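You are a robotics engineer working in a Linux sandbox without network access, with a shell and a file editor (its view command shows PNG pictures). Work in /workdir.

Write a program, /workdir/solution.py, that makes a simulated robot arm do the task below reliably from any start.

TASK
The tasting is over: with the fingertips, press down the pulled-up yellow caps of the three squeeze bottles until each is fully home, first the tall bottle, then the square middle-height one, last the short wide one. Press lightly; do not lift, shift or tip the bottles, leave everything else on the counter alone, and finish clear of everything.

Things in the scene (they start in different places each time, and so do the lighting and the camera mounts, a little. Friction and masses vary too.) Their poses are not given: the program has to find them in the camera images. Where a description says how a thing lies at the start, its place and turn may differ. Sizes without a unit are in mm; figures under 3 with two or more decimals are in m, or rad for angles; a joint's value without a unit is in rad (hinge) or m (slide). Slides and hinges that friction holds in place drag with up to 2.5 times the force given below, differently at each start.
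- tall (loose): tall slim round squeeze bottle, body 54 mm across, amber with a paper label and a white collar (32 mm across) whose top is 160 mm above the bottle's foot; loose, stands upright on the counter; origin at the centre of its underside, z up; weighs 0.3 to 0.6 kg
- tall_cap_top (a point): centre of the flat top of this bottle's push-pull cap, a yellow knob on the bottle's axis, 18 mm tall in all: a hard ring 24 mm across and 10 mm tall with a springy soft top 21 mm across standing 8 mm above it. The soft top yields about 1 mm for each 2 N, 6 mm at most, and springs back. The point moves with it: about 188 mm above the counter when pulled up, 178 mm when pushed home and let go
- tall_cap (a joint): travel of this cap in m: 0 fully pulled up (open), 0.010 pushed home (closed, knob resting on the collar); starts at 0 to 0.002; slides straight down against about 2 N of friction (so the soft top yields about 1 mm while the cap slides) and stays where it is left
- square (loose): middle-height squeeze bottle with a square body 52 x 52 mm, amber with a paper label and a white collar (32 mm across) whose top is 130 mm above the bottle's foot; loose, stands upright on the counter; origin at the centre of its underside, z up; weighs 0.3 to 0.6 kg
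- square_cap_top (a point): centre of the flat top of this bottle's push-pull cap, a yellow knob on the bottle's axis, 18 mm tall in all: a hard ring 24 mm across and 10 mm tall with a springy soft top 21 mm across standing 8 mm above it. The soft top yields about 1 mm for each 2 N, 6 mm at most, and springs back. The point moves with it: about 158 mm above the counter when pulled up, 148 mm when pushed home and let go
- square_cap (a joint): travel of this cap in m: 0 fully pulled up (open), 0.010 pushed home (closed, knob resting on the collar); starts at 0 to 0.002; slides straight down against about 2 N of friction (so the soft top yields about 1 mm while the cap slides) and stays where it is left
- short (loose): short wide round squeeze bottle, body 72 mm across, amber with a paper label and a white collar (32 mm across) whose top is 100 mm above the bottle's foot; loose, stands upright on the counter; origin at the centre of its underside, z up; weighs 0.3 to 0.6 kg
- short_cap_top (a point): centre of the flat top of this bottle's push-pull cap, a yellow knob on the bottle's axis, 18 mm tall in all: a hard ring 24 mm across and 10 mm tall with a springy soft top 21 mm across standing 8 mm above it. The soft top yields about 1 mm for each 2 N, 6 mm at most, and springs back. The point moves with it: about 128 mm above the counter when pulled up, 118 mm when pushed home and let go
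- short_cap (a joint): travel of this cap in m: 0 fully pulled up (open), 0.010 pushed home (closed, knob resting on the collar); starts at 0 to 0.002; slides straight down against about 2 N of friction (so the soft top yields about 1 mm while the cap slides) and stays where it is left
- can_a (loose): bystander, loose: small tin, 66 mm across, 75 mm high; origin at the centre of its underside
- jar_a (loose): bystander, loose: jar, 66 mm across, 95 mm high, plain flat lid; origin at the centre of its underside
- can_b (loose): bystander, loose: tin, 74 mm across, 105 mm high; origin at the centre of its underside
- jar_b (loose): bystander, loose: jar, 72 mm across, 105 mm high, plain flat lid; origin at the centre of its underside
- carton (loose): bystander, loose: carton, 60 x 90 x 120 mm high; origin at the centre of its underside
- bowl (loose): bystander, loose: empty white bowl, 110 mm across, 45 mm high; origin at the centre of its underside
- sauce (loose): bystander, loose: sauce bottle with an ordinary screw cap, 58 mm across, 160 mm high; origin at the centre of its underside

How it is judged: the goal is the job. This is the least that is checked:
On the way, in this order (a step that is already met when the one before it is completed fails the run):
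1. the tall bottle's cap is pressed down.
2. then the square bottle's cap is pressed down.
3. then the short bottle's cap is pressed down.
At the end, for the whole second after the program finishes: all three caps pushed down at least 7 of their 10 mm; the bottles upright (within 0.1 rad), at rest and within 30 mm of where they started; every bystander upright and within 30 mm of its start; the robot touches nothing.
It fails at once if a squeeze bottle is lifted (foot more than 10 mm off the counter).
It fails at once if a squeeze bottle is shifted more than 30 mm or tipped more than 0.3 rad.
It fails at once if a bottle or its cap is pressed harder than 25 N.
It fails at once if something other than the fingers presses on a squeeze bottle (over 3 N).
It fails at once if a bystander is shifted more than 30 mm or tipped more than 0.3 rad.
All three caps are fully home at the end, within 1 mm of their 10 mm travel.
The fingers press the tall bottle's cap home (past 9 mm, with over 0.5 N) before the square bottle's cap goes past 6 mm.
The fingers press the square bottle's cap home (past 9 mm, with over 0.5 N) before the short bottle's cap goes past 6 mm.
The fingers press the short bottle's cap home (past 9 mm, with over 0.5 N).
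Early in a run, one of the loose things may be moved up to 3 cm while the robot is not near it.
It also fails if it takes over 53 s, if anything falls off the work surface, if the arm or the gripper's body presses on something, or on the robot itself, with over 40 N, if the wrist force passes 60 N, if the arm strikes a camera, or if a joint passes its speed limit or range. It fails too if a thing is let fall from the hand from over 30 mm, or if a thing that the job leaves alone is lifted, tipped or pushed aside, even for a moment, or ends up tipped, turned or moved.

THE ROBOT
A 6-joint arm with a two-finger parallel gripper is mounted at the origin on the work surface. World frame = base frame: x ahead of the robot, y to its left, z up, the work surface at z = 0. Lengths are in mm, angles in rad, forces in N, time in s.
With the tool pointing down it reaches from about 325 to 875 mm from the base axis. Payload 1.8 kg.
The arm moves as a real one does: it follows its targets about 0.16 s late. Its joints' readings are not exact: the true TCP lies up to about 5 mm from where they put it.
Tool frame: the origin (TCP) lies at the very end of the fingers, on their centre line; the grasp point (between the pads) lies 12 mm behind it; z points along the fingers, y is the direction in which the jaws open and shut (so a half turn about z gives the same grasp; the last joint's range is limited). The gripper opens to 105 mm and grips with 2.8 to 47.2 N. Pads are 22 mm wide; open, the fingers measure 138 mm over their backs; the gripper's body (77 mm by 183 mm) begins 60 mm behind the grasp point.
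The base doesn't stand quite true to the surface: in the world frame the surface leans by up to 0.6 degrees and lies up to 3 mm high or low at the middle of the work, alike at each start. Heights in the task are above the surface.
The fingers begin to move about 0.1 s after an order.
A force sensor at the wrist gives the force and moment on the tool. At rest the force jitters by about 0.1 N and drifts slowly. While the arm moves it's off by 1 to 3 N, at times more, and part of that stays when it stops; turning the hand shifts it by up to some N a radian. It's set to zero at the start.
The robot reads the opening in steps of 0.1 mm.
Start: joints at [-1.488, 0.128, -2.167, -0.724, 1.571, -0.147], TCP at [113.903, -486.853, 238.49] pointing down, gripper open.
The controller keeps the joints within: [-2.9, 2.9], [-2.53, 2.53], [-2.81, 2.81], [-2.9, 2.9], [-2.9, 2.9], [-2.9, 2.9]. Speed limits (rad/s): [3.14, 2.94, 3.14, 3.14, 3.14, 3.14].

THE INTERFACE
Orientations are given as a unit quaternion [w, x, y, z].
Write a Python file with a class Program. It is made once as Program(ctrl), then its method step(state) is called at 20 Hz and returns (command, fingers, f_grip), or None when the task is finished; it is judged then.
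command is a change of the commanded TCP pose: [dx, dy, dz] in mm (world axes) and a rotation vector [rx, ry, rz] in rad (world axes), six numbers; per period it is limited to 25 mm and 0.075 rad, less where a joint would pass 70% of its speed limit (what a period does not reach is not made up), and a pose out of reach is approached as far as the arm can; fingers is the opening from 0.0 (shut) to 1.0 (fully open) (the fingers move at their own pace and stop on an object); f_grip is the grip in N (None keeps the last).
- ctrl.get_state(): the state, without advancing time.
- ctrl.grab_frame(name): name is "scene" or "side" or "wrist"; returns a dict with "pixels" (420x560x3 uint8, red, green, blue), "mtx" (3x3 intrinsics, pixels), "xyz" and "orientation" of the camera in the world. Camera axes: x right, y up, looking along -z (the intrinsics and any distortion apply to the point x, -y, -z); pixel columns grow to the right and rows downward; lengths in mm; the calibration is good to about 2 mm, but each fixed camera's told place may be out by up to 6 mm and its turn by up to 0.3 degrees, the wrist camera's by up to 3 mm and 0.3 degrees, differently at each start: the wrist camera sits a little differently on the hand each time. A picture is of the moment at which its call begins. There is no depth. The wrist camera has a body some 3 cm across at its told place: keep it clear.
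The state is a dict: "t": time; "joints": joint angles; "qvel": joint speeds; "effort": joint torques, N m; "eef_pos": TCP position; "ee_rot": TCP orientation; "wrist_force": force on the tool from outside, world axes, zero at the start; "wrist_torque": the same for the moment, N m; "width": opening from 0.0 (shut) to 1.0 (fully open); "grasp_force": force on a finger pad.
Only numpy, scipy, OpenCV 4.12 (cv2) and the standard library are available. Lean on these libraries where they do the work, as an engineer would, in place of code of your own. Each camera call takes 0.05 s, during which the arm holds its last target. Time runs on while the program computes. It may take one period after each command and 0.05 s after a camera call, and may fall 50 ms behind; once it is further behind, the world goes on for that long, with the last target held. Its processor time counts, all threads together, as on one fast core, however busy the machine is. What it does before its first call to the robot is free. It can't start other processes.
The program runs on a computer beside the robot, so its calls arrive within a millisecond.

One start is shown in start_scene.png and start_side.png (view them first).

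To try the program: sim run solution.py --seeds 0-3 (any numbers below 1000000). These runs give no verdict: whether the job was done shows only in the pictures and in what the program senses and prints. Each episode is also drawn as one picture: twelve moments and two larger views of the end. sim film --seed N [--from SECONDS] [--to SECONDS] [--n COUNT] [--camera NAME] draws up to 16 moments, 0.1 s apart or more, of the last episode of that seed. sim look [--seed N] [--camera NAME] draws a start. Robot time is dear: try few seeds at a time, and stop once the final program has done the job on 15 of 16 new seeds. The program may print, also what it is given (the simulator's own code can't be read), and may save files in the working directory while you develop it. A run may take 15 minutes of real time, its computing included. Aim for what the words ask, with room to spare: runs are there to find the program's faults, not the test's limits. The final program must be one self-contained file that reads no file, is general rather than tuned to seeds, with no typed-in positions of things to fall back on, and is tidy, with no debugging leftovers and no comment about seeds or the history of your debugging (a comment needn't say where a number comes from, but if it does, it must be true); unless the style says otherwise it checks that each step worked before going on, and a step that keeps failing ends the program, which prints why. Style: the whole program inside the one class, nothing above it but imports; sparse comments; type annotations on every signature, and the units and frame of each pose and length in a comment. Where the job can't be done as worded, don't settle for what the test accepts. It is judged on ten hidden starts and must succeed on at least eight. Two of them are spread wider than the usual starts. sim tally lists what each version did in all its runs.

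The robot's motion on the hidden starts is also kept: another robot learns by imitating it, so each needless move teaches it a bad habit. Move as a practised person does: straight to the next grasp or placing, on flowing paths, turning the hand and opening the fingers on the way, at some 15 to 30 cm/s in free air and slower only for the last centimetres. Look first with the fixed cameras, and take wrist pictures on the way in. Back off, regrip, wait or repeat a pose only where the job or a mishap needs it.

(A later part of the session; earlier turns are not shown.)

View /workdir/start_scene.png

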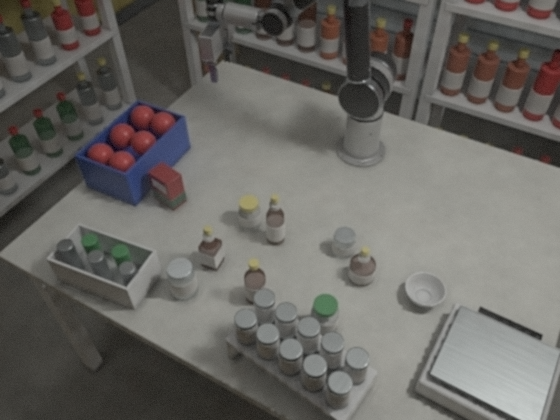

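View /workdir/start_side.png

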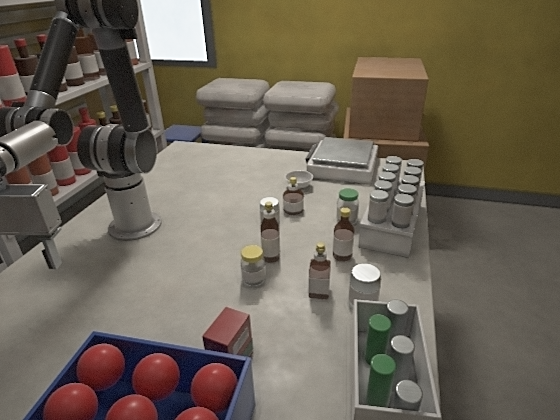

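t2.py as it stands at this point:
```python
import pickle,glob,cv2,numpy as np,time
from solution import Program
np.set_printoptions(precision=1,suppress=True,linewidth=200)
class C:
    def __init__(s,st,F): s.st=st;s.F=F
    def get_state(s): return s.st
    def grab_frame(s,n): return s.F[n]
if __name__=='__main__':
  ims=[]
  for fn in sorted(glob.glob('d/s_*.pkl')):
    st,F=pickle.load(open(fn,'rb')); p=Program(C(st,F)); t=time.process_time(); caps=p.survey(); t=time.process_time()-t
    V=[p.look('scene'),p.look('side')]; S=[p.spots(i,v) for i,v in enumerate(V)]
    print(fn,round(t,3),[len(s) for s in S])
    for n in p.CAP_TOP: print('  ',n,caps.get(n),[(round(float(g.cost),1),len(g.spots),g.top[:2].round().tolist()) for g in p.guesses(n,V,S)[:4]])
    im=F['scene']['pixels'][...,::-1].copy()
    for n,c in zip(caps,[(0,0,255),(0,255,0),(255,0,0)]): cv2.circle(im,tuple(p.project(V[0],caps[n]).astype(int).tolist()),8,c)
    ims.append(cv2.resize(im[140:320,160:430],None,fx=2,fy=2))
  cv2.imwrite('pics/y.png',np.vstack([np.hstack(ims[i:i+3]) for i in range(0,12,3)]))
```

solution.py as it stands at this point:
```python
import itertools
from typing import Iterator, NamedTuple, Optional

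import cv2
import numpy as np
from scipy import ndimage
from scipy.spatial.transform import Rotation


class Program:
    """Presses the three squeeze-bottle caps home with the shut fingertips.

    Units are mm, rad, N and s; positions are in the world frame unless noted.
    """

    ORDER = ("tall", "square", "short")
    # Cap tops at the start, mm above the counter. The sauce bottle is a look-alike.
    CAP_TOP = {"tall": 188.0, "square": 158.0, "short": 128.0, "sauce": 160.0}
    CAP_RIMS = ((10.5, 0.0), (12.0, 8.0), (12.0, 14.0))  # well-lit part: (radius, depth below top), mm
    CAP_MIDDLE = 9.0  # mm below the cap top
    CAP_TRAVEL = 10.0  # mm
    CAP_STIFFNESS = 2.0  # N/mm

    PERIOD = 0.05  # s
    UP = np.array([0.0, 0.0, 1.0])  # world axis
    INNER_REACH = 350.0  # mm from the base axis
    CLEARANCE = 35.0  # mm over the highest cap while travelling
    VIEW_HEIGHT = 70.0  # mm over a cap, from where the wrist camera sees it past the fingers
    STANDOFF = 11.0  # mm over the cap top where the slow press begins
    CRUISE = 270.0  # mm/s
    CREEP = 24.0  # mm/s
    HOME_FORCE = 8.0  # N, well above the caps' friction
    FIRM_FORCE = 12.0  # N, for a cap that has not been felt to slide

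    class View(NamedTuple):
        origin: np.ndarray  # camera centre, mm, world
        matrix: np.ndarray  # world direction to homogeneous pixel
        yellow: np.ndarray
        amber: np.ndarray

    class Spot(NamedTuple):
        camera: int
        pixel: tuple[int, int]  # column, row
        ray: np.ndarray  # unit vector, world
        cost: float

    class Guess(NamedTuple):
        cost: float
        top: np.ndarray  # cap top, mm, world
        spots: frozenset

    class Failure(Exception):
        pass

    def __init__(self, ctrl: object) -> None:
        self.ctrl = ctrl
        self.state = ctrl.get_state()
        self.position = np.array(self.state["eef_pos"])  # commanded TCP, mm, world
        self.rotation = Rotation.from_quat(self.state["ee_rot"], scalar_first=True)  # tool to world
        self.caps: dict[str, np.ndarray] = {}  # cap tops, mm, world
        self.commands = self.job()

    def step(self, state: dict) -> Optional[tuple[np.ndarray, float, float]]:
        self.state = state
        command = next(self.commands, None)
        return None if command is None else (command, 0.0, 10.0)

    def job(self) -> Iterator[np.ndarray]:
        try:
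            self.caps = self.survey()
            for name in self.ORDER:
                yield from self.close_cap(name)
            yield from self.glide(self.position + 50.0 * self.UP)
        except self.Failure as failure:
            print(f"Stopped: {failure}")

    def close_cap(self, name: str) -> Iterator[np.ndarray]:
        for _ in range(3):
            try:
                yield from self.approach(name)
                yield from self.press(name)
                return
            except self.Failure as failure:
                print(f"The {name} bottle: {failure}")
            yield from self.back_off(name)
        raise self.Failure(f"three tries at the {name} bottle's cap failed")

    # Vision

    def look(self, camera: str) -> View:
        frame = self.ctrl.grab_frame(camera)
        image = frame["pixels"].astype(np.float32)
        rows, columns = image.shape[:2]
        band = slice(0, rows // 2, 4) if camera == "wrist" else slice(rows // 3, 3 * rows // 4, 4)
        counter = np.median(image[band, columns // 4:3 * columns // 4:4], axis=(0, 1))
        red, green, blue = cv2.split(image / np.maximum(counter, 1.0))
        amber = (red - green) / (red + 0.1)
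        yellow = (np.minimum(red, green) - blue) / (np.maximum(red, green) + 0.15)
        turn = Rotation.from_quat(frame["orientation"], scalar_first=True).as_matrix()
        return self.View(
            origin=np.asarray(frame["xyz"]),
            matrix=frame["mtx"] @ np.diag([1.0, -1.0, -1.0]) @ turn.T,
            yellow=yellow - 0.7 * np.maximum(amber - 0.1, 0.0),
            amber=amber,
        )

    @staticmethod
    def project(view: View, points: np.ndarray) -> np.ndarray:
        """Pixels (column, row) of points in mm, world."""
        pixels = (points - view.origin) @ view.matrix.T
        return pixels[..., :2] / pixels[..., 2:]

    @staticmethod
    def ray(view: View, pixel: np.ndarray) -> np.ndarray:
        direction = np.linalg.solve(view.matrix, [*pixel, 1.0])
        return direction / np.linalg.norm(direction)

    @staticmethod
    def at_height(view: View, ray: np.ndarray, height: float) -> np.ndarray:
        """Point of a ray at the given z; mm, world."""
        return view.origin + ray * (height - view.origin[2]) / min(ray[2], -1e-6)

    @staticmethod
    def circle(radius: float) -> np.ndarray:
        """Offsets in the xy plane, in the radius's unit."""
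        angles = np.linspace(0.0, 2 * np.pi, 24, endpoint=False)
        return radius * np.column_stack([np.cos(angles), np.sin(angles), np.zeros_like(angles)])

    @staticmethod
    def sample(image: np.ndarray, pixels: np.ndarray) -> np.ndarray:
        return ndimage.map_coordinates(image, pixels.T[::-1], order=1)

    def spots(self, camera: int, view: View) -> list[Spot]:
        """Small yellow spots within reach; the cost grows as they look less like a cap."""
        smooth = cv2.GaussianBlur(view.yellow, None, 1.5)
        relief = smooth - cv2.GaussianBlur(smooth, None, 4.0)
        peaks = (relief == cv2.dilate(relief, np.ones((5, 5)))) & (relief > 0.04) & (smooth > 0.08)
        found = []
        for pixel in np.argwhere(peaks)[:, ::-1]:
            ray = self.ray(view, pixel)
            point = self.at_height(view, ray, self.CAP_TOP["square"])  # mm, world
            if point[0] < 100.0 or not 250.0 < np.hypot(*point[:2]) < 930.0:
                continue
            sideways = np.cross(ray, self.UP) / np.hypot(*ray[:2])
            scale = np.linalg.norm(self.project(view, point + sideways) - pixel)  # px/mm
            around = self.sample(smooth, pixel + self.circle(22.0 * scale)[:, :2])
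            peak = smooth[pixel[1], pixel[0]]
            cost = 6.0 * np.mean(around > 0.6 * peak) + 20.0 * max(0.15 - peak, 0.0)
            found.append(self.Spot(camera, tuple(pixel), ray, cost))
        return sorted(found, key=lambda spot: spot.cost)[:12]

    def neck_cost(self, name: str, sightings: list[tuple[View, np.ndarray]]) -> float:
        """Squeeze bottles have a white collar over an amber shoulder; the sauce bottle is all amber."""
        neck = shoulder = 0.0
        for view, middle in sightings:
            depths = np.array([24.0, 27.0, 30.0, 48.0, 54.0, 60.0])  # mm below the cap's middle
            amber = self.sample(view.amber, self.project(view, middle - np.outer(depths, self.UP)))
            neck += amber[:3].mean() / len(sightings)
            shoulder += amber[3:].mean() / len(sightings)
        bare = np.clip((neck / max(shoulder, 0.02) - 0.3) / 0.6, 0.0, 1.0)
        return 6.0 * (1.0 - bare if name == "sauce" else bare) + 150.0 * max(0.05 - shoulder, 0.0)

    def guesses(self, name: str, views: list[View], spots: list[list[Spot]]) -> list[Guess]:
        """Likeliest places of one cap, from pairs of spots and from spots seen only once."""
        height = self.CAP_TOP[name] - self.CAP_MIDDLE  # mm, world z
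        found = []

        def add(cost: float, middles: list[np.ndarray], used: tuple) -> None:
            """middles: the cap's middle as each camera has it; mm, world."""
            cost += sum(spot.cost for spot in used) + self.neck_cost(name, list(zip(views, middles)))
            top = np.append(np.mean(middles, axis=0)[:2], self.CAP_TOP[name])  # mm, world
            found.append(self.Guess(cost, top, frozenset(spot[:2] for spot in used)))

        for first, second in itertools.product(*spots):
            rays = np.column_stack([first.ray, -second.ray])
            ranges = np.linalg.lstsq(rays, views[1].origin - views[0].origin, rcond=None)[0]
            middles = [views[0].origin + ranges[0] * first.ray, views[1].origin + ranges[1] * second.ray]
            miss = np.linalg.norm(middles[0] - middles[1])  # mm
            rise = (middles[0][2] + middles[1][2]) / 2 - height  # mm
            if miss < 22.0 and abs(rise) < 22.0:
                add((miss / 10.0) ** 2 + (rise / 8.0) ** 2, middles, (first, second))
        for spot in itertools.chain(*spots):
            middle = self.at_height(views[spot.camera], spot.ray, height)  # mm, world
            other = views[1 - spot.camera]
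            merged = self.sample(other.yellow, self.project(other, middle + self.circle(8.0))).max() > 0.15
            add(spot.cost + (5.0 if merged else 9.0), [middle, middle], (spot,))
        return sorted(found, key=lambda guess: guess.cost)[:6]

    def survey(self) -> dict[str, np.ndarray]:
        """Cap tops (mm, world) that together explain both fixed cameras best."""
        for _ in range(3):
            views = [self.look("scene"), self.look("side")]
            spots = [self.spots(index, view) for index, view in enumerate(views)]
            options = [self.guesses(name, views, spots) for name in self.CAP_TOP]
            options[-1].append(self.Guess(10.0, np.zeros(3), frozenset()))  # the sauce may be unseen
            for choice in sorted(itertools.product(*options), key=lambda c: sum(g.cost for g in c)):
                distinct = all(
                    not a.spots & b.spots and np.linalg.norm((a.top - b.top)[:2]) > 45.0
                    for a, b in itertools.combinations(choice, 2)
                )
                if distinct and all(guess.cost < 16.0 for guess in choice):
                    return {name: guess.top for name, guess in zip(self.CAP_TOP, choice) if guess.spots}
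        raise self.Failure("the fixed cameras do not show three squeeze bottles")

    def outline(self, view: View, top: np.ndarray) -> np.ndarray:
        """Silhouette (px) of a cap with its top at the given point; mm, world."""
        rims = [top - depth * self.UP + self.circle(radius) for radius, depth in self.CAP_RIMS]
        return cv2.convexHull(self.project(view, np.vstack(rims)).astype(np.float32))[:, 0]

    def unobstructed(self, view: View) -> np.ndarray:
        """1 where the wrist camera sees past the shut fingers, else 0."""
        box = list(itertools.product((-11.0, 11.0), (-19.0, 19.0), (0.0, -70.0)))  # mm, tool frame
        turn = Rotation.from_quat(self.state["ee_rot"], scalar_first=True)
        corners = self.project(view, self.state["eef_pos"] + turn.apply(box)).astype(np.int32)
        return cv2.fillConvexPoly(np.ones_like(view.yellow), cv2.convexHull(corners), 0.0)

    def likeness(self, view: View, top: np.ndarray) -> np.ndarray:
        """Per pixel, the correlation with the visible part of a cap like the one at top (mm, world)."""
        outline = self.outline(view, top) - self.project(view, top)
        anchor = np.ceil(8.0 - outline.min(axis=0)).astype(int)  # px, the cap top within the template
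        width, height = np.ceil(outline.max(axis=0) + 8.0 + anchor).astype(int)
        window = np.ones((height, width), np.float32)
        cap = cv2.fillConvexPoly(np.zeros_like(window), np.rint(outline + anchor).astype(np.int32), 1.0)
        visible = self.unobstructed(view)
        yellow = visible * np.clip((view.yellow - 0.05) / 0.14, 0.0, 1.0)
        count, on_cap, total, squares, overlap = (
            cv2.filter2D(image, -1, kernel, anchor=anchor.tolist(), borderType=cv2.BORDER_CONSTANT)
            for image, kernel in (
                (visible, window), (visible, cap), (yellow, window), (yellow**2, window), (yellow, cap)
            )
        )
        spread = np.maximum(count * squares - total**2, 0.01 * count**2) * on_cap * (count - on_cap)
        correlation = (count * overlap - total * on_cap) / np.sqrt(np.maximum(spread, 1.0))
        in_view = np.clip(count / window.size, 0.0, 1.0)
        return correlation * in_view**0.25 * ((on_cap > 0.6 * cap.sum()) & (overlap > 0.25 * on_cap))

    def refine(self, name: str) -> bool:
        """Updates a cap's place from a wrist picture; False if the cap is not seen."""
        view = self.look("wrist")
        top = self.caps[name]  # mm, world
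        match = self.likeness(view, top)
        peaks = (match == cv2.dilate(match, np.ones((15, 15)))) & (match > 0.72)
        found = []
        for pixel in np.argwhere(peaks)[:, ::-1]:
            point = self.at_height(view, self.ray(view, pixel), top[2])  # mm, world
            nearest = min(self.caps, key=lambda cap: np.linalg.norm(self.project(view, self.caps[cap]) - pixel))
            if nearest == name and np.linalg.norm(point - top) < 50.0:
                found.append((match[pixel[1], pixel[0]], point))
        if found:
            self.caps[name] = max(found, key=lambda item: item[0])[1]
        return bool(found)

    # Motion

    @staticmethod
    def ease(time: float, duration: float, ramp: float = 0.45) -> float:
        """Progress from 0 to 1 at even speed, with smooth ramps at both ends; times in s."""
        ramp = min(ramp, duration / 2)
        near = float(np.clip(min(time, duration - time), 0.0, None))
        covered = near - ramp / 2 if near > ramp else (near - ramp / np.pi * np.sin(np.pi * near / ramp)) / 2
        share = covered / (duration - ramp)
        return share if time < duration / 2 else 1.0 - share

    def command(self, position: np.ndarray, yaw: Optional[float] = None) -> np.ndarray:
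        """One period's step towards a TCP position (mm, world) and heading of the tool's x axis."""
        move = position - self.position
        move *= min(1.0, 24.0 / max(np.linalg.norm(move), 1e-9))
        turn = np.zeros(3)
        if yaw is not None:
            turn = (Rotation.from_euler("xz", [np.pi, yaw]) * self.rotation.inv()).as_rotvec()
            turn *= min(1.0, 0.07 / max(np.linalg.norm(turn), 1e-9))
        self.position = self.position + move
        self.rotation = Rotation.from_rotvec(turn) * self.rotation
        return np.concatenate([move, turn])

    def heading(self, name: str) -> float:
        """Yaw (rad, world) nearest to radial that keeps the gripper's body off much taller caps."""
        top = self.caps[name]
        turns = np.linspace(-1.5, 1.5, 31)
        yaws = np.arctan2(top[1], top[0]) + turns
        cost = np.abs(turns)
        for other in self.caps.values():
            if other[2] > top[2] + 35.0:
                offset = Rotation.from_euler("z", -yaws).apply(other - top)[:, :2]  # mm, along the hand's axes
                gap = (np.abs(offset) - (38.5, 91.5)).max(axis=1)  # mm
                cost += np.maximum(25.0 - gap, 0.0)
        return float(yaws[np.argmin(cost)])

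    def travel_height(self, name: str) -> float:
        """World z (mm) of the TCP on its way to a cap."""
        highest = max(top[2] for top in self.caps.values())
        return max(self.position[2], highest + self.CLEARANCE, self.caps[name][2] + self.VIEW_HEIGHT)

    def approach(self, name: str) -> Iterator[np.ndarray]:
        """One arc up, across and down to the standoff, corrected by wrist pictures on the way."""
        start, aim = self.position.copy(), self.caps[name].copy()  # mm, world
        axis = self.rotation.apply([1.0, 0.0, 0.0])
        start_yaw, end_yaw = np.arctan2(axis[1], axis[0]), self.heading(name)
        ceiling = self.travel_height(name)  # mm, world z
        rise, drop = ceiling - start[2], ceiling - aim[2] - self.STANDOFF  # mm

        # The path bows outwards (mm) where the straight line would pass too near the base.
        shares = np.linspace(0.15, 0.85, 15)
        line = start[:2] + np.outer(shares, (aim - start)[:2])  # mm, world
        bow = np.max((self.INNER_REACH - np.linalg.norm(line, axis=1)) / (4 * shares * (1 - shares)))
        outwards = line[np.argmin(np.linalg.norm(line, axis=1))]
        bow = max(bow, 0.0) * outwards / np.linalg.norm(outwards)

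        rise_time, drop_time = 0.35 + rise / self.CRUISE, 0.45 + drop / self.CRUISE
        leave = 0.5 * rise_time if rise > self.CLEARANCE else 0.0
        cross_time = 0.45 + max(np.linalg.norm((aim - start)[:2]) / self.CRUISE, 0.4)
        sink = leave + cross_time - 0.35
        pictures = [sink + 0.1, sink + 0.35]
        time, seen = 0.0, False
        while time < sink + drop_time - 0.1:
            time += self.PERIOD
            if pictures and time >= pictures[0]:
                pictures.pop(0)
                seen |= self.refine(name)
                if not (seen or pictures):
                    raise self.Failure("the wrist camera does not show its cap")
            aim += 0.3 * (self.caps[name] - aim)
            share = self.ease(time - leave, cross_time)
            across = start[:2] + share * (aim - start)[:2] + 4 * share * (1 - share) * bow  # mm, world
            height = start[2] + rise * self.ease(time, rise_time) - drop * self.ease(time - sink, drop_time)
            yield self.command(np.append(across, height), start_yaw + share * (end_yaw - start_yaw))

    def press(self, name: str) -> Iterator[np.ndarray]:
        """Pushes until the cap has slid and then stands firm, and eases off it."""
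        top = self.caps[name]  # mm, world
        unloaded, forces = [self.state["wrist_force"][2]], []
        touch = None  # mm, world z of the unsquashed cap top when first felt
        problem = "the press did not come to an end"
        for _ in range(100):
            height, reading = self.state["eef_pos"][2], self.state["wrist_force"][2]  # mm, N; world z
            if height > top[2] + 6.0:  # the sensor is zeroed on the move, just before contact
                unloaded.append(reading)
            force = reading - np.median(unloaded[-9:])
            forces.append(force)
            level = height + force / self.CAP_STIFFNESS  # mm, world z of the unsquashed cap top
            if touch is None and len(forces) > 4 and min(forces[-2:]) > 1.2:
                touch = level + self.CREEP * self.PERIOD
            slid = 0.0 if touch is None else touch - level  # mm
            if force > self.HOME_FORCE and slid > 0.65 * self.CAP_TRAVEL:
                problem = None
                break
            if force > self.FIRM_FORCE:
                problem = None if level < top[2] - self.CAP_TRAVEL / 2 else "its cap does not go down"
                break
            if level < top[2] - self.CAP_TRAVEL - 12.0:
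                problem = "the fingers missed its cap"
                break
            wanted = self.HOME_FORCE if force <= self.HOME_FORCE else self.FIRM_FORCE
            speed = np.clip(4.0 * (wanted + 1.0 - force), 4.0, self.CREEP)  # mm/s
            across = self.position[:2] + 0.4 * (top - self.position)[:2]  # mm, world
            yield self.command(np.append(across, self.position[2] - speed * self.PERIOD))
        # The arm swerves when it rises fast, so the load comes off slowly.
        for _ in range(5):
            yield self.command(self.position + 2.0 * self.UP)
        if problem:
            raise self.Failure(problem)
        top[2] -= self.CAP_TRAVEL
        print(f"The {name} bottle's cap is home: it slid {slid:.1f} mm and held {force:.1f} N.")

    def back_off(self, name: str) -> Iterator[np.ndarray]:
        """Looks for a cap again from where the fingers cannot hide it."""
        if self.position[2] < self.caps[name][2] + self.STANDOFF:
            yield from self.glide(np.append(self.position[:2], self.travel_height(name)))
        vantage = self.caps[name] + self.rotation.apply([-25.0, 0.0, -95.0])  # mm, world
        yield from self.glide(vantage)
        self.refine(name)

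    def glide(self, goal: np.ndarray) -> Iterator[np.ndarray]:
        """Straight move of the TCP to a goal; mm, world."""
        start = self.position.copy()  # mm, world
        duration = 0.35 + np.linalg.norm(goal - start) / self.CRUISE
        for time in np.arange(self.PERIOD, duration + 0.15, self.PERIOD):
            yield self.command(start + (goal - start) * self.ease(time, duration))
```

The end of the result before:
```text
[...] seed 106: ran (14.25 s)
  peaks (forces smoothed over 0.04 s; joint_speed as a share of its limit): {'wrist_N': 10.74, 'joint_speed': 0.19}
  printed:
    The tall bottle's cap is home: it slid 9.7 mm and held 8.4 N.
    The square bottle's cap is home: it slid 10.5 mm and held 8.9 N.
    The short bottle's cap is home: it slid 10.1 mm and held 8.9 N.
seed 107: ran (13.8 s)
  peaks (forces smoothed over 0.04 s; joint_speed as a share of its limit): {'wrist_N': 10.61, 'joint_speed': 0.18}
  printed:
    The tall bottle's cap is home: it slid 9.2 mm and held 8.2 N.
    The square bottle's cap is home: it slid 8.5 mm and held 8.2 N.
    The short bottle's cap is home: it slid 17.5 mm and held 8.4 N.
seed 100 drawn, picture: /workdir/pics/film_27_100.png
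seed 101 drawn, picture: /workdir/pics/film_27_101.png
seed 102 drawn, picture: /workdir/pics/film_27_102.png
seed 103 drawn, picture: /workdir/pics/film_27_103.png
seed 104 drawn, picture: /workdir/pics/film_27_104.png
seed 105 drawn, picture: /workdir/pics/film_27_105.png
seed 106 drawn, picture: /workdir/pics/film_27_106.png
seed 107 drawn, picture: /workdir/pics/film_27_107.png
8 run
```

```bash
cd /workdir; cat solution.py devtail.py > dev.py; sim run dev.py --seeds 103,107 | grep -v ' ref'; python3 t4.py 2; for f in $(ls -t d/r_* | head -2); do k=${f#d/r_}; python3 - <<E
import pickle
log,fr,c=pickle.load(open('$f','rb'))
print(' '.join('%.1f:%.1f'%(s['eef_pos'][2]-128,s['wrist_force'][2]) for s,p,ph in log if ph=='short'))
E
done
```

View /workdir/pics/w.png

```text
seed 103: ran (13.15 s)
  peaks (forces smoothed over 0.04 s; joint_speed as a share of its limit): {'wrist_N': 12.09, 'joint_speed': 0.24}
  printed:
    The tall bottle's cap is home: it slid 10.1 mm and held 8.4 N.
    press tall None 4.0 at [ 417. -199.  178.] rel [ 0.7 -1.  -5.5]
    The square bottle's cap is home: it slid 10.1 mm and held 8.0 N.
    press square None 7.75 at [437. 135. 148.] rel [ 0.3  0.1 -3. ]
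    The short bottle's cap is home: it slid 22.5 mm and held 9.2 N.
    press short None 11.05 at [510.  -6. 118.] rel [ 1.  -0.5 -4.9]
    key 1361808
seed 107: ran (13.95 s)
  peaks (forces smoothed over 0.04 s; joint_speed as a share of its limit): {'wrist_N': 10.61, 'joint_speed': 0.18}
  printed:
    The tall bottle's cap is home: it slid 9.2 mm and held 8.2 N.
    press tall None 4.5 at [ 583. -251.  178.] rel [ 0.9 -1.  -5.5]
    The square bottle's cap is home: it slid 8.5 mm and held 8.2 N.
    press square None 7.9 at [647. -45. 148.] rel [ 1.2 -0.7 -4.7]
    The short bottle's cap is home: it slid 17.5 mm and held 8.4 N.
    press short None 11.85 at [632. 336. 118.] rel [ 0.9 -0.  -1.5]
    key 1383147
seed 103 drawn, picture: /workdir/pics/film_29_103.png
seed 107 drawn, picture: /workdir/pics/film_29_107.png
2 run
1383147 | touch -2.5 slid 8.0 F 10.0 | touch -1.3 slid 8.1 F 10.6 | touch 2.5 slid 8.8 F 10.3 [0.89, 0.89, 0.92, 0.89, 0.94, 0.94] 0.104
1361808 | touch -0.3 slid 9.8 F 11.1 | touch 1.7 slid 9.3 F 11.4 | touch -0.1 slid 9.5 F 11.6 [0.9, 0.88, 0.9, 0.92, 0.91, 0.92] 0.103
25.5:-2.3 19.2:-1.6 15.1:-0.2 12.8:-1.0 11.6:0.2 10.9:0.3 10.2:0.4 9.2:0.6 7.9:0.4 6.4:0.8 4.9:0.0 3.3:-0.1 1.9:0.3 0.5:0.7 -0.7:1.6 -1.8:3.6 -2.9:3.5 -4.1:3.3 -5.3:2.7 -6.5:2.8 -7.7:2.7 -8.9:3.1 -10.2:3.4 -11.4:4.7 -12.5:6.2 -13.5:8.0 -14.3:9.4 -15.0:10.9 -15.4:11.5 -15.4:11.9 -15.4:11.4
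28.8:-0.8 22.0:-0.6 16.7:-1.3 13.5:-1.1 11.8:-0.4 11.0:0.3 10.4:0.6 9.5:0.6 8.4:0.8 6.9:1.0 5.4:1.3 3.8:0.2 2.3:0.4 1.2:2.9 0.3:3.6 -0.7:3.4 -1.9:3.2 -3.2:3.1 -4.4:4.0 -5.7:3.3 -7.1:3.4 -8.3:4.3 -9.4:6.8 -10.4:8.7 -11.1:9.4 -11.5:10.4 -11.5:10.6 -11.5:10.5
```

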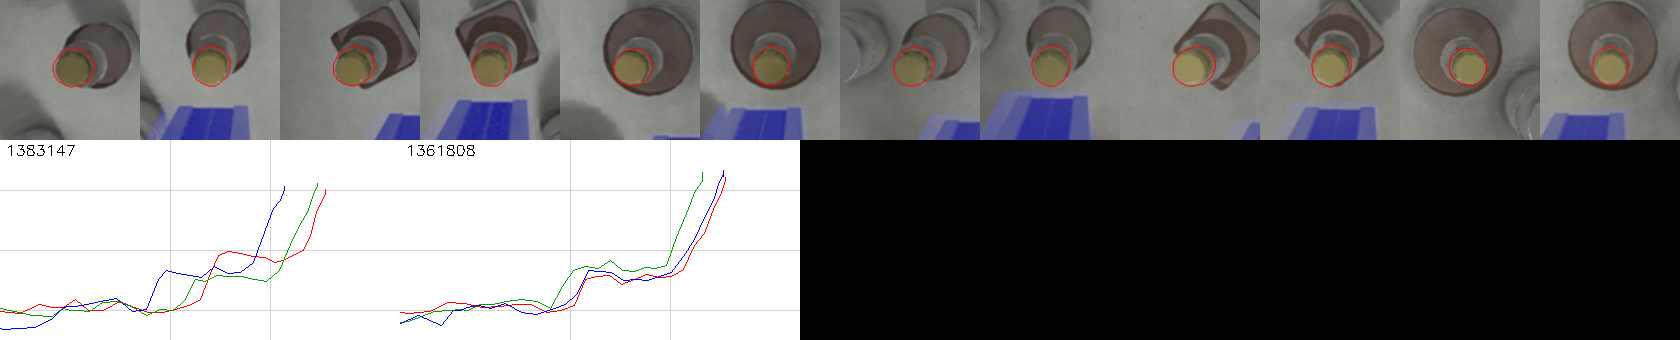

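```bash
cd /workdir; python3 - <<'E'
s=open('solution.py').read()
def rep(a,b):
    global s
    assert s.count(a)==1,a
    s=s.replace(a,b)
rep("force = reading - np.median(unloaded[-9:])","force = reading - min(np.median(unloaded[-7:]), np.median(unloaded[:7]) + 2.0)")
rep('''                touch = level + self.CREEP * self.PERIOD
''','''                touch = level + self.CREEP * self.PERIOD
            elif force < 0.8 and level > top[2] - 3.0:  # a touch that fades was sensor noise
                touch = None
''')
rep("level < top[2] - self.CAP_TRAVEL / 2","level < top[2] - 0.4 * self.CAP_TRAVEL")
rep('''        top = self.caps[name]
        turns''','''        top = self.caps[name]  # mm, world
        turns''')
rep("and heading of the tool's x axis.","and yaw of the tool's x axis (rad, world).")
rep("for view, middle in sightings:\n","for view, middle in sightings:  # the cap's middle; mm, world\n")
open('solution.py','w').write(s)
E
sim run solution.py --seeds 200-207 > o1; sim run solution.py --seeds 208-215 > o2; cat o1 o2 | grep -v drawn | sed "s/peaks.*limit)://; s/bottle's cap is home: it slid//; s/ and held//; s/ *The//" | tr -d '\n' | sed 's/seed/\nseed/g'
python3 - <<'E'
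import re,cv2,numpy as np
fs=re.findall(r'/workdir/pics/\S+',open('o1').read()+open('o2').read())
im=[cv2.resize(cv2.imread(f)[815:1045,790:1070],None,fx=1.75,fy=1.75,interpolation=cv2.INTER_CUBIC) for f in fs]
cv2.imwrite('pics/end.png',np.vstack([np.hstack(im[i:i+4]) for i in range(0,16,4)]))
E
```

View /workdir/pics/end.png

```text

seed 200: ran (15.6 s)   {'wrist_N': 11.73, 'joint_speed': 0.23}  printed: tall  8.5 mm 8.4 N. square  10.6 mm 8.8 N. short  9.7 mm 8.8 N.
seed 201: ran (15.45 s)   {'wrist_N': 10.7, 'joint_speed': 0.24}  printed: tall  10.3 mm 8.2 N. square  10.0 mm 8.5 N. short  9.4 mm 8.9 N.
seed 202: ran (16.35 s)   {'wrist_N': 11.07, 'joint_speed': 0.22}  printed: tall  9.6 mm 8.4 N. square  9.6 mm 9.0 N. short  10.8 mm 8.7 N.
seed 203: ran (15.15 s)   {'wrist_N': 11.11, 'joint_speed': 0.21}  printed: tall  9.8 mm 8.2 N. square  9.5 mm 8.5 N. short  10.8 mm 9.1 N.
seed 204: ran (14.7 s)   {'wrist_N': 11.16, 'joint_speed': 0.23}  printed: tall  9.8 mm 8.5 N. square  7.8 mm 9.6 N. short  11.0 mm 8.1 N.
seed 205: ran (14.35 s)   {'wrist_N': 11.14, 'joint_speed': 0.18}  printed: tall  9.7 mm 8.2 N. square  9.9 mm 8.5 N. short  10.3 mm 9.1 N.
seed 206: ran (15.1 s)   {'wrist_N': 11.96, 'joint_speed': 0.23}  printed: tall  11.0 mm 8.7 N. square  8.3 mm 8.8 N. short  8.4 mm 8.1 N.
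seed 207: ran (13.3 s)   {'wrist_N': 11.18, 'joint_speed': 0.2}  printed: tall  8.9 mm 8.2 N. square  11.2 mm 8.4 N. short  10.4 mm 8.1 N.8 run
seed 208: ran (16.25 s)   {'wrist_N': 12.16, 'joint_speed': 0.23}  printed: tall  10.6 mm 8.4 N. square  9.6 mm 9.3 N. short  9.6 mm 9.7 N.
seed 209: ran (13.3 s)   {'wrist_N': 11.35, 'joint_speed': 0.19}  printed: tall  9.4 mm 9.3 N. square  11.0 mm 8.6 N. short  9.4 mm 8.8 N.
seed 210: ran (14.8 s)   {'wrist_N': 11.56, 'joint_speed': 0.25}  printed: tall  10.6 mm 8.9 N. square  8.7 mm 9.8 N. short  9.9 mm 8.1 N.
seed 211: ran (16.6 s)   {'wrist_N': 11.25, 'joint_speed': 0.25}  printed: tall  10.4 mm 9.3 N. square  10.0 mm 8.8 N. short  9.8 mm 9.0 N.
seed 212: ran (14.15 s)   {'wrist_N': 11.14, 'joint_speed': 0.24}  printed: tall  10.8 mm 8.4 N. square  10.5 mm 8.3 N. short  9.5 mm 8.5 N.
seed 213: ran (14.1 s)   {'wrist_N': 10.89, 'joint_speed': 0.17}  printed: tall  9.5 mm 9.0 N. square  9.2 mm 8.7 N. short  9.7 mm 8.8 N.
seed 214: ran (13.15 s)   {'wrist_N': 11.36, 'joint_speed': 0.24}  printed: tall  8.6 mm 8.3 N. square  10.7 mm 8.7 N. short  11.3 mm 8.1 N.
seed 215: ran (14.7 s)   {'wrist_N': 11.26, 'joint_speed': 0.23}  printed: tall  9.8 mm 8.7 N. square  10.6 mm 9.4 N. short  10.1 mm 9.5 N.8 run
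```

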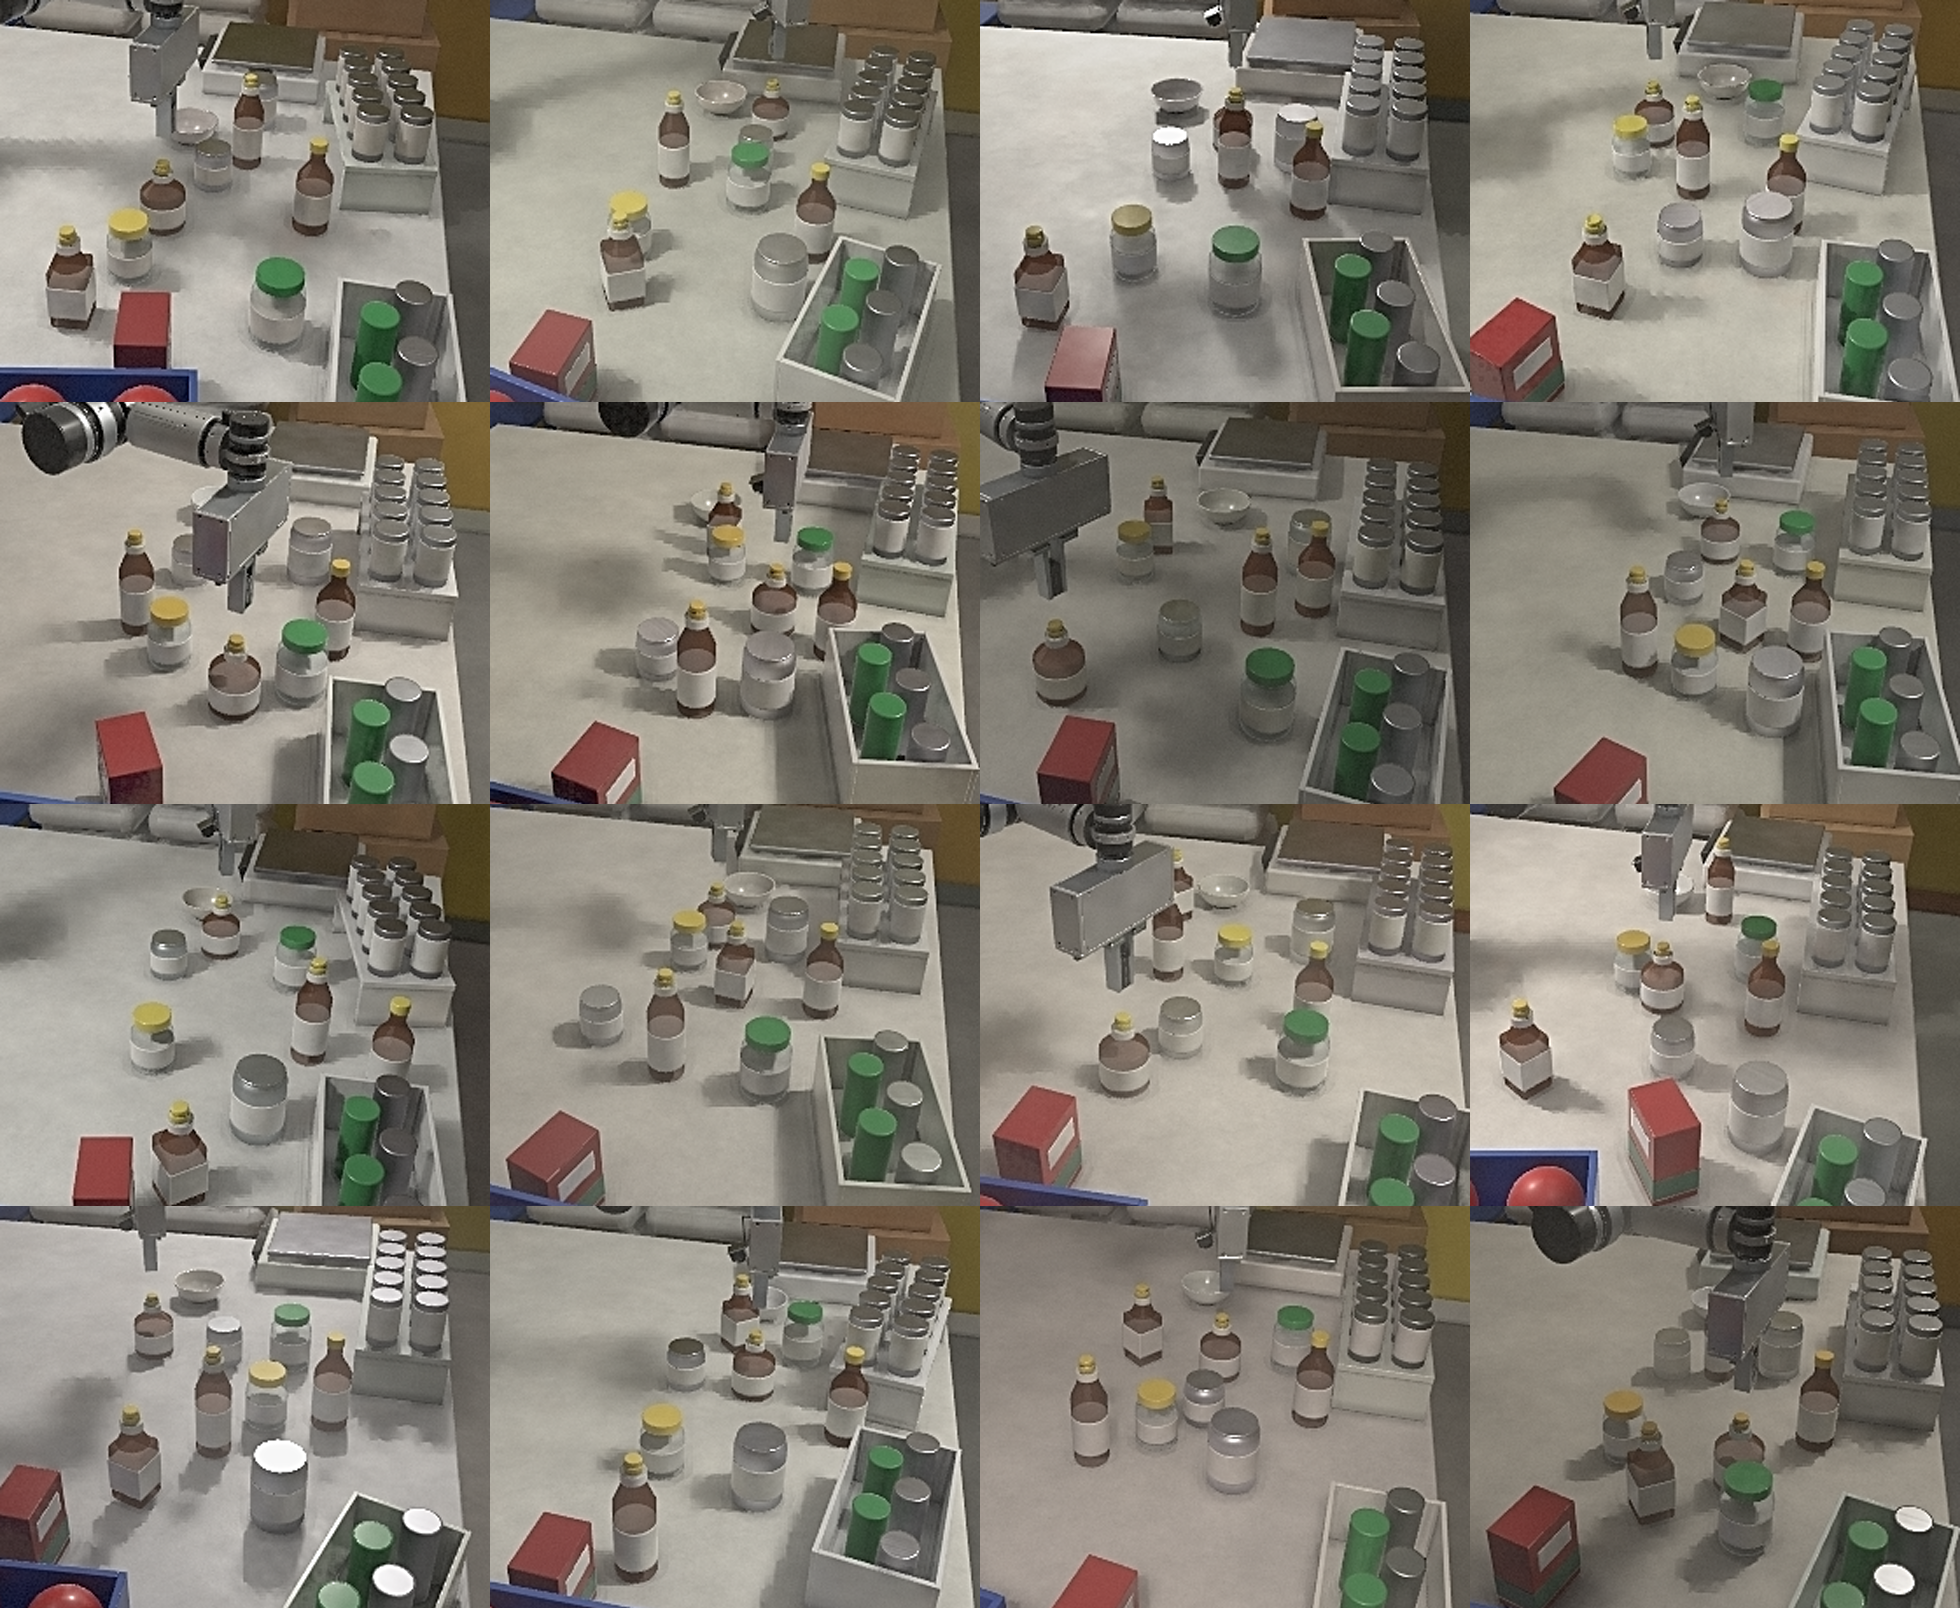

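```bash
cd /workdir; python3 - <<'E'
import pickle,glob,cv2,numpy as np
from solution import Program
from t2 import C
for fn in glob.glob('d/r_*'):
    log,fr,caps=pickle.load(open(fn,'rb')); out=[]
    for n in Program.ORDER:
        r=[]
        for a,b in((fr[0],fr[-3]),(fr[1],fr[-2])):
            p=Program(C(a[1],{a[0]:a[2]}));v=p.look(a[0]);P=np.append(caps[n][:2],caps[n][2]*.45);u=tuple(p.project(v,P))
            A,B=(cv2.resize(cv2.getRectSubPix(x[2]['pixels'],(k,k),u),None,fx=4,fy=4,interpolation=cv2.INTER_CUBIC) for x,k in((a,26),(b,54)))
            _,s,_,l=cv2.minMaxLoc(cv2.matchTemplate(B,A,cv2.TM_CCOEFF_NORMED))
            r.append('%.1f(%.2f)'%(np.hypot(l[0]-56,l[1]-56)/4*np.linalg.norm(P-v.origin)/a[2]['mtx'][0,0],s))
        out.append('/'.join(r))
    print(fn,out)
E
sim tally | tail -30; mkdir -p dev; mv probe.py m.py m2.py t?.py ed.py dev.py devtail.py inj.py o1 o2 d dev/; ls
```

```text
d/r_1378952.pkl ['0.7(0.96)/0.0(0.99)', '2.5(0.94)/4.6(0.97)', '5.0(0.81)/2.9(0.92)']
d/r_1381381.pkl ['0.7(0.99)/0.7(0.99)', '2.3(0.99)/1.9(0.99)', '4.4(0.98)/4.7(0.91)']
d/r_1364536.pkl ['0.0(0.99)/0.6(0.97)', '3.4(0.95)/4.4(0.91)', '4.2(0.94)/3.9(0.81)']
d/r_1369176.pkl ['0.0(0.90)/0.7(0.98)', '3.4(0.98)/5.1(0.93)', '2.5(0.93)/4.0(0.97)']
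d/r_1362906.pkl ['2.2(0.93)/0.7(0.94)', '4.0(0.89)/4.8(0.98)', '3.6(0.94)/4.3(0.96)']
d/r_1383147.pkl ['0.8(0.94)/0.6(0.99)', '3.8(0.91)/4.5(0.94)', '3.3(0.84)/4.7(0.90)']
d/r_1382152.pkl ['0.7(0.99)/2.7(0.55)', '5.1(0.98)/3.0(0.93)', '4.0(0.98)/3.6(0.96)']
d/r_1365531.pkl ['0.7(0.99)/0.0(1.00)', '42.2(0.48)/3.9(0.98)', '3.1(0.91)/4.4(0.93)']
d/r_1361808.pkl ['0.0(0.78)/1.5(0.82)', '3.2(0.97)/5.0(0.79)', '3.6(0.85)/3.7(0.96)']
version 1, probe.py: 2 runs, on seeds 0-1; peak wrist force 0 N, highest fall 0 mm, largest shift of a thing to be left alone 0 mm
version 2, probe.py: 10 runs, on seeds 2-11; peak wrist force 0 N, highest fall 0 mm, largest shift of a thing to be left alone 0 mm
version 3, dev.py: 1 runs, on seeds 0; peak wrist force 13 N, highest fall 0 mm, largest shift of a thing to be left alone 5 mm
version 4, dev.py: 4 runs, on seeds 1-4; peak wrist force 14 N, highest fall 0 mm, largest shift of a thing to be left alone 5 mm
version 5, inj.py: 2 runs, on seeds 5-6; peak wrist force 11 N, highest fall 0 mm, largest shift of a thing to be left alone 5 mm
version 6, solution.py: 8 runs, on seeds 100-107; peak wrist force 12 N, highest fall 0 mm, largest shift of a thing to be left alone 6 mm
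version 7, dev.py: 2 runs, on seeds 103,107; peak wrist force 12 N, highest fall 0 mm, largest shift of a thing to be left alone 5 mm
version 8, solution.py as it stands: 16 runs, on seeds 200-215; peak wrist force 12 N, highest fall 0 mm, largest shift of a thing to be left alone 5 mm
dev
pics
solution.py
start_scene.png
start_side.png
```

```bash
cd /workdir; mv dev/d dev/t?.py dev/devtail.py .; python3 - <<'E'
import pickle,numpy as np
from scipy.spatial.transform import Rotation as R
np.set_printoptions(precision=1,suppress=True,linewidth=200)
log,fr,c=pickle.load(open('d/r_1383147.pkl','rb'))
I=[i for i,l in enumerate(log) if l[2]=='square']
for s,p,ph in log[I[0]+6:I[-1]+14]: print('%.2f'%s['t'],ph,p-c['square'],s['eef_pos']-c['square'],s['wrist_force'],R.from_quat(s['ee_rot'],scalar_first=True).apply([0,0,1000])[:2],s['qvel']*100,s['effort'])
E
cat solution.py devtail.py > inj.py; cat >> inj.py <<'E'
_B2=Program
class Program(_B2):
    n=0
    def step(s,st):
        s.n=12 if s.ph else s.n-1
        if s.n>0 and len(s.log)%3==0: s.state=st; s.ctrl.grab_frame('side')
        return super().step(st)
E
sim film --seed 212 --from 6 --to 9.5 --n 16 --camera wrist
```

```text
6.65 square [-0.  -0.  13.3] [ 0.7 -0.9 20. ] [ 1.2  1.4 -0.1] [ 3.1 -0.6] [ 0.2  3.  -3.  -8.   0.1  0.2] [ 11.1 -11.2   3.7  -6.1  -0.3   0.7]
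6.70 square [-0.  -0.  12.1] [ 0.7 -0.8 19.2] [ 0.4  1.  -0.1] [ 4.  -0.7] [ 0.3  3.6 -2.8 -7.5  0.   0.2] [ 11.1 -10.    3.6  -6.1  -0.4   0.7]
6.75 square [-0.  -0.  10.9] [ 0.7 -0.8 18. ] [ 0.4  0.7 -0.2] [ 4.2 -0.8] [ 0.2  4.2 -2.6 -7.  -0.  -0.1] [11.1 -9.9  3.6 -6.1 -0.3  0.7]
6.80 square [-0.  -0.   9.7] [ 0.6 -0.7 16.7] [0.8 1.  0.6] [ 4.1 -0.8] [ 0.1  4.7 -2.5 -6.8  0.1 -0. ] [ 11.1 -10.3   3.6  -6.1  -0.4   0.7]
6.85 square [-0.  -0.   8.5] [ 0.5 -0.7 15.3] [0.5 1.  0.6] [ 3.7 -0.7] [ 0.   5.  -2.4 -6.6  0.   0.1] [ 11.1 -11.    3.6  -6.1  -0.4   0.7]
6.90 square [-0.  -0.   7.3] [ 0.4 -0.6 13.8] [1.1 0.4 0.2] [ 3.2 -0.6] [ 0.1  5.1 -2.3 -6.5  0.   0. ] [ 11.1 -11.5   3.6  -6.2  -0.4   0.7]
6.95 square [-0.  -0.   6.1] [ 0.3 -0.6 12.4] [ 0.5  0.2 -0.5] [ 2.8 -0.5] [-0.1  5.  -2.2 -6.5  0.   0. ] [ 11.1 -11.8   3.6  -6.2  -0.4   0.7]
7.00 square [-0.  -0.   4.9] [ 0.2 -0.6 11. ] [ 0.   0.5 -0. ] [ 2.6 -0.5] [ 0.1  4.9 -2.2 -6.4  0.1  0.1] [ 11.2 -11.9   3.6  -6.2  -0.4   0.7]
7.05 square [-0.  -0.   3.7] [ 0.2 -0.6  9.7] [ 0.3  1.1 -0.1] [ 2.4 -0.4] [ 0.1  4.7 -2.  -6.6  0.   0.1] [ 11.1 -11.8   3.5  -6.2  -0.4   0.7]
7.10 square [-0.  -0.   2.5] [ 0.2 -0.6  8.4] [0.4 1.7 0.8] [ 2.4 -0.4] [ 0.   4.4 -1.8 -7.1  0.   0.1] [ 11.1 -11.7   3.4  -6.1  -0.4   0.7]
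7.15 square [-0.  -0.   1.3] [ 0.3 -0.6  7.4] [-0.4  1.6  2.5] [ 3.  -0.5] [ 0.1  4.2 -1.2 -7.2  0.  -0.1] [ 11.  -10.8   3.   -5.8  -0.4   0.7]
7.20 square [-0.  -0.   0.1] [ 0.5 -0.6  6.5] [-0.6  1.5  2.3] [ 3.6 -0.6] [-0.   4.2 -1.7 -6.4  0.1  0.1] [ 11.  -10.    2.7  -5.7  -0.4   0.7]
7.25 square [-0.  -0.  -1.1] [ 0.5 -0.6  5.3] [-0.3  1.7  2.8] [ 3.7 -0.6] [ 0.   4.5 -2.  -6.1  0.   0.1] [11.  -9.7  2.7 -5.8 -0.4  0.7]
7.30 square [-0.  -0.  -2.3] [ 0.4 -0.6  4.1] [0.  1.2 2.8] [ 3.6 -0.6] [-0.   4.6 -1.9 -6.3 -0.  -0. ] [11.  -9.8  2.6 -5.7 -0.4  0.7]
7.35 square [-0.  -0.  -3.5] [ 0.4 -0.6  2.9] [0.1 1.1 2.7] [ 3.5 -0.6] [-0.   4.8 -1.8 -6.3 -0.   0. ] [ 11.  -10.    2.5  -5.6  -0.4   0.7]
7.40 square [-0.  -0.  -4.7] [ 0.4 -0.6  1.6] [0.1 0.9 2.4] [ 3.4 -0.6] [-0.1  4.9 -1.8 -6.3  0.1 -0. ] [ 11.  -10.1   2.4  -5.6  -0.4   0.7]
7.45 square [-0.  -0.  -5.9] [ 0.4 -0.6  0.3] [0.5 1.  2.3] [ 3.3 -0.5] [ 0.1  4.8 -1.7 -6.3  0.  -0. ] [ 10.9 -10.2   2.2  -5.5  -0.4   0.7]
7.50 square [-0. -0. -7.] [ 0.4 -0.6 -0.9] [1.1 0.8 3.2] [ 3.3 -0.5] [-0.   4.7 -1.5 -6.5  0.  -0.1] [ 10.9 -10.3   2.1  -5.5  -0.5   0.7]
7.55 square [-0.  -0.  -7.7] [ 0.5 -0.6 -2. ] [0.1 1.2 5.4] [ 3.6 -0.6] [ 0.   4.4 -1.4 -6.6  0.   0. ] [10.9 -9.7  1.7 -5.2 -0.5  0.7]
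7.60 square [-0.  -0.  -8.1] [ 0.6 -0.6 -3. ] [-0.8  1.2  7.2] [ 4.1 -0.7] [-0.   4.1 -1.1 -7.   0.  -0.2] [10.9 -8.9  1.4 -5.  -0.5  0.7]
7.65 square [-0.  -0.  -6.1] [ 0.9 -0.7 -3.7] [-1.3  1.7  8.1] [ 5.1 -0.9] [ 0.1  3.6 -0.8 -6.4  0.  -0. ] [10.9 -8.8  1.  -4.7 -0.5  0.7]
7.70 square [-0.  -0.  -4.1] [ 1.1 -0.7 -4.4] [-1.4  1.9  9.6] [ 6. -1.] [ 0.1  2.9 -0.5 -4.7 -0.1 -0.1] [10.9 -9.9  0.6 -4.4 -0.5  0.7]
7.75 square [-0.  -0.  -2.1] [ 1.2 -0.7 -4.7] [-1.2  1.3 10.2] [ 6.2 -1.1] [0.1 0.6 0.  0.1 0.1 0.1] [ 10.9 -13.4   0.9  -4.2  -0.5   0.7]
7.80 square [-0.  -0.  -0.1] [ 1.3 -0.7 -4.7] [-1.4  1.1 10.5] [ 6.3 -1.1] [ 0.   0.  -0.3  0.2 -0.1 -0. ] [ 10.9 -21.2   2.1  -3.   -0.5   0.7]
7.85 square [-0.  -0.   1.9] [ 1.3 -0.7 -4.7] [-1.3  1.1 10.4] [ 6.3 -1.1] [-0.  -0.1  0.1 -0.1  0.1 -0. ] [ 10.9 -32.1   3.7  -1.2  -0.5   0.7]
7.90  [-0.  -0.   2.2] [ 1.2 -0.7 -4.7] [-1.2  1.2 10.5] [ 6.3 -1.1] [-0.1 -0.   0.  -0.1 -0.  -0.1] [ 10.9 -43.4   5.5   0.9  -0.5   0.7]
7.95  [-0.  -0.   3.9] [ 1.  -0.7 -4.6] [1.8 0.6 9.8] [ 5.4 -0.9] [ 0.  -2.8  0.5  6.5  0.1  0.1] [ 10.9 -45.8   7.3   1.4  -0.5   0.7]
8.00  [-0.  -0.   8.1] [ 0.6 -0.6 -4. ] [2.7 0.8 8.9] [ 4.1 -0.7] [ 0.  -4.6  0.   7.6 -0.  -0. ] [ 10.9 -42.2   8.7   1.5  -0.5   0.7]
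8.05  [-0.  -0.  15.1] [ 0.  -0.5 -3.2] [ 2.2 -0.1  7.4] [ 2.5 -0.4] [ 0.  -5.1 -0.2  8.9 -0.1  0. ] [ 10.9 -42.9  10.4   1.3  -0.5   0.7]
8.10  [-0.  -0.  24.6] [-0.8 -0.4 -2.5] [1.8 0.2 5.3] [-0.1  0.1] [-0.1 -6.8 -0.1 13.8  0.1 -0. ] [ 10.9 -49.2  13.7   1.2  -0.5   0.7]
8.15  [-0.   0.  35.2] [-2.2 -0.1 -1.5] [ 2.6 -0.   3.4] [-4.8  0.9] [  0.1 -11.4  -0.2  23.2  -0.    0. ] [ 10.9 -57.7  19.4   1.   -0.5   0.7]
8.20  [-0.   0.2 45.6] [-4.1  0.2  0.5] [ 1.1 -0.7 -0.8] [-12.    2.2] [  0.  -18.7   6.1  40.4  -0.2  -0. ] [ 10.9 -68.3  23.6   0.1  -0.5   0.7]
8.25  [-0.1  1.3 54.4] [-5.3  0.5  5.4] [-1.   0.2 -2. ] [-17.2   3.2] [ -0.1 -26.8  12.2  43.3  -0.    0. ] [ 11.  -67.4  24.4  -0.5  -0.5   0.7]
8.30  [-0.2  4.1 60.5] [-5.1  0.4 13.6] [ 0.6  1.1 -0.7] [-17.3   3.2] [  0.  -32.5  17.   46.8  -0.   -0.1] [ 11.7 -60.9  23.5  -0.2  -0.5   0.7]
8.35  [-0.4  8.9 63.8] [-4.4  0.3 23.6] [-1.2  0.8 -2. ] [-15.    2.8] [  0.  -34.8  18.8  47.5  -0.2  -0. ] [ 14.3 -50.7  22.2  -0.2  -0.5   0.7]
8.40  [-0.7 16.  64.9] [-3.6  0.7 34. ] [ 0.4 -1.3 -0.2] [-11.7   2.2] [  3.2 -32.6  17.4  42.8  -0.1   0.1] [ 14.5 -40.3  20.8  -0.3  -0.5   0.7]
8.45  [-1.2 25.4 65. ] [-3.   2.2 43.2] [ 0.8 -1.6  2. ] [-8.2  1.5] [  6.8 -27.   13.3  33.8   0.    0. ] [ 16.  -32.4  19.6  -0.4  -0.5   0.8]
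8.50  [-1.7 36.7 65. ] [-2.7  5.1 50.2] [ 0.8 -0.4  0.3] [-5.6  1. ] [ 11.9 -20.2   8.9  25.8  -0.1   0. ] [ 18.1 -31.1  20.   -0.3  -0.5   0.9]
picture: /workdir/pics/part_0_212.png
```

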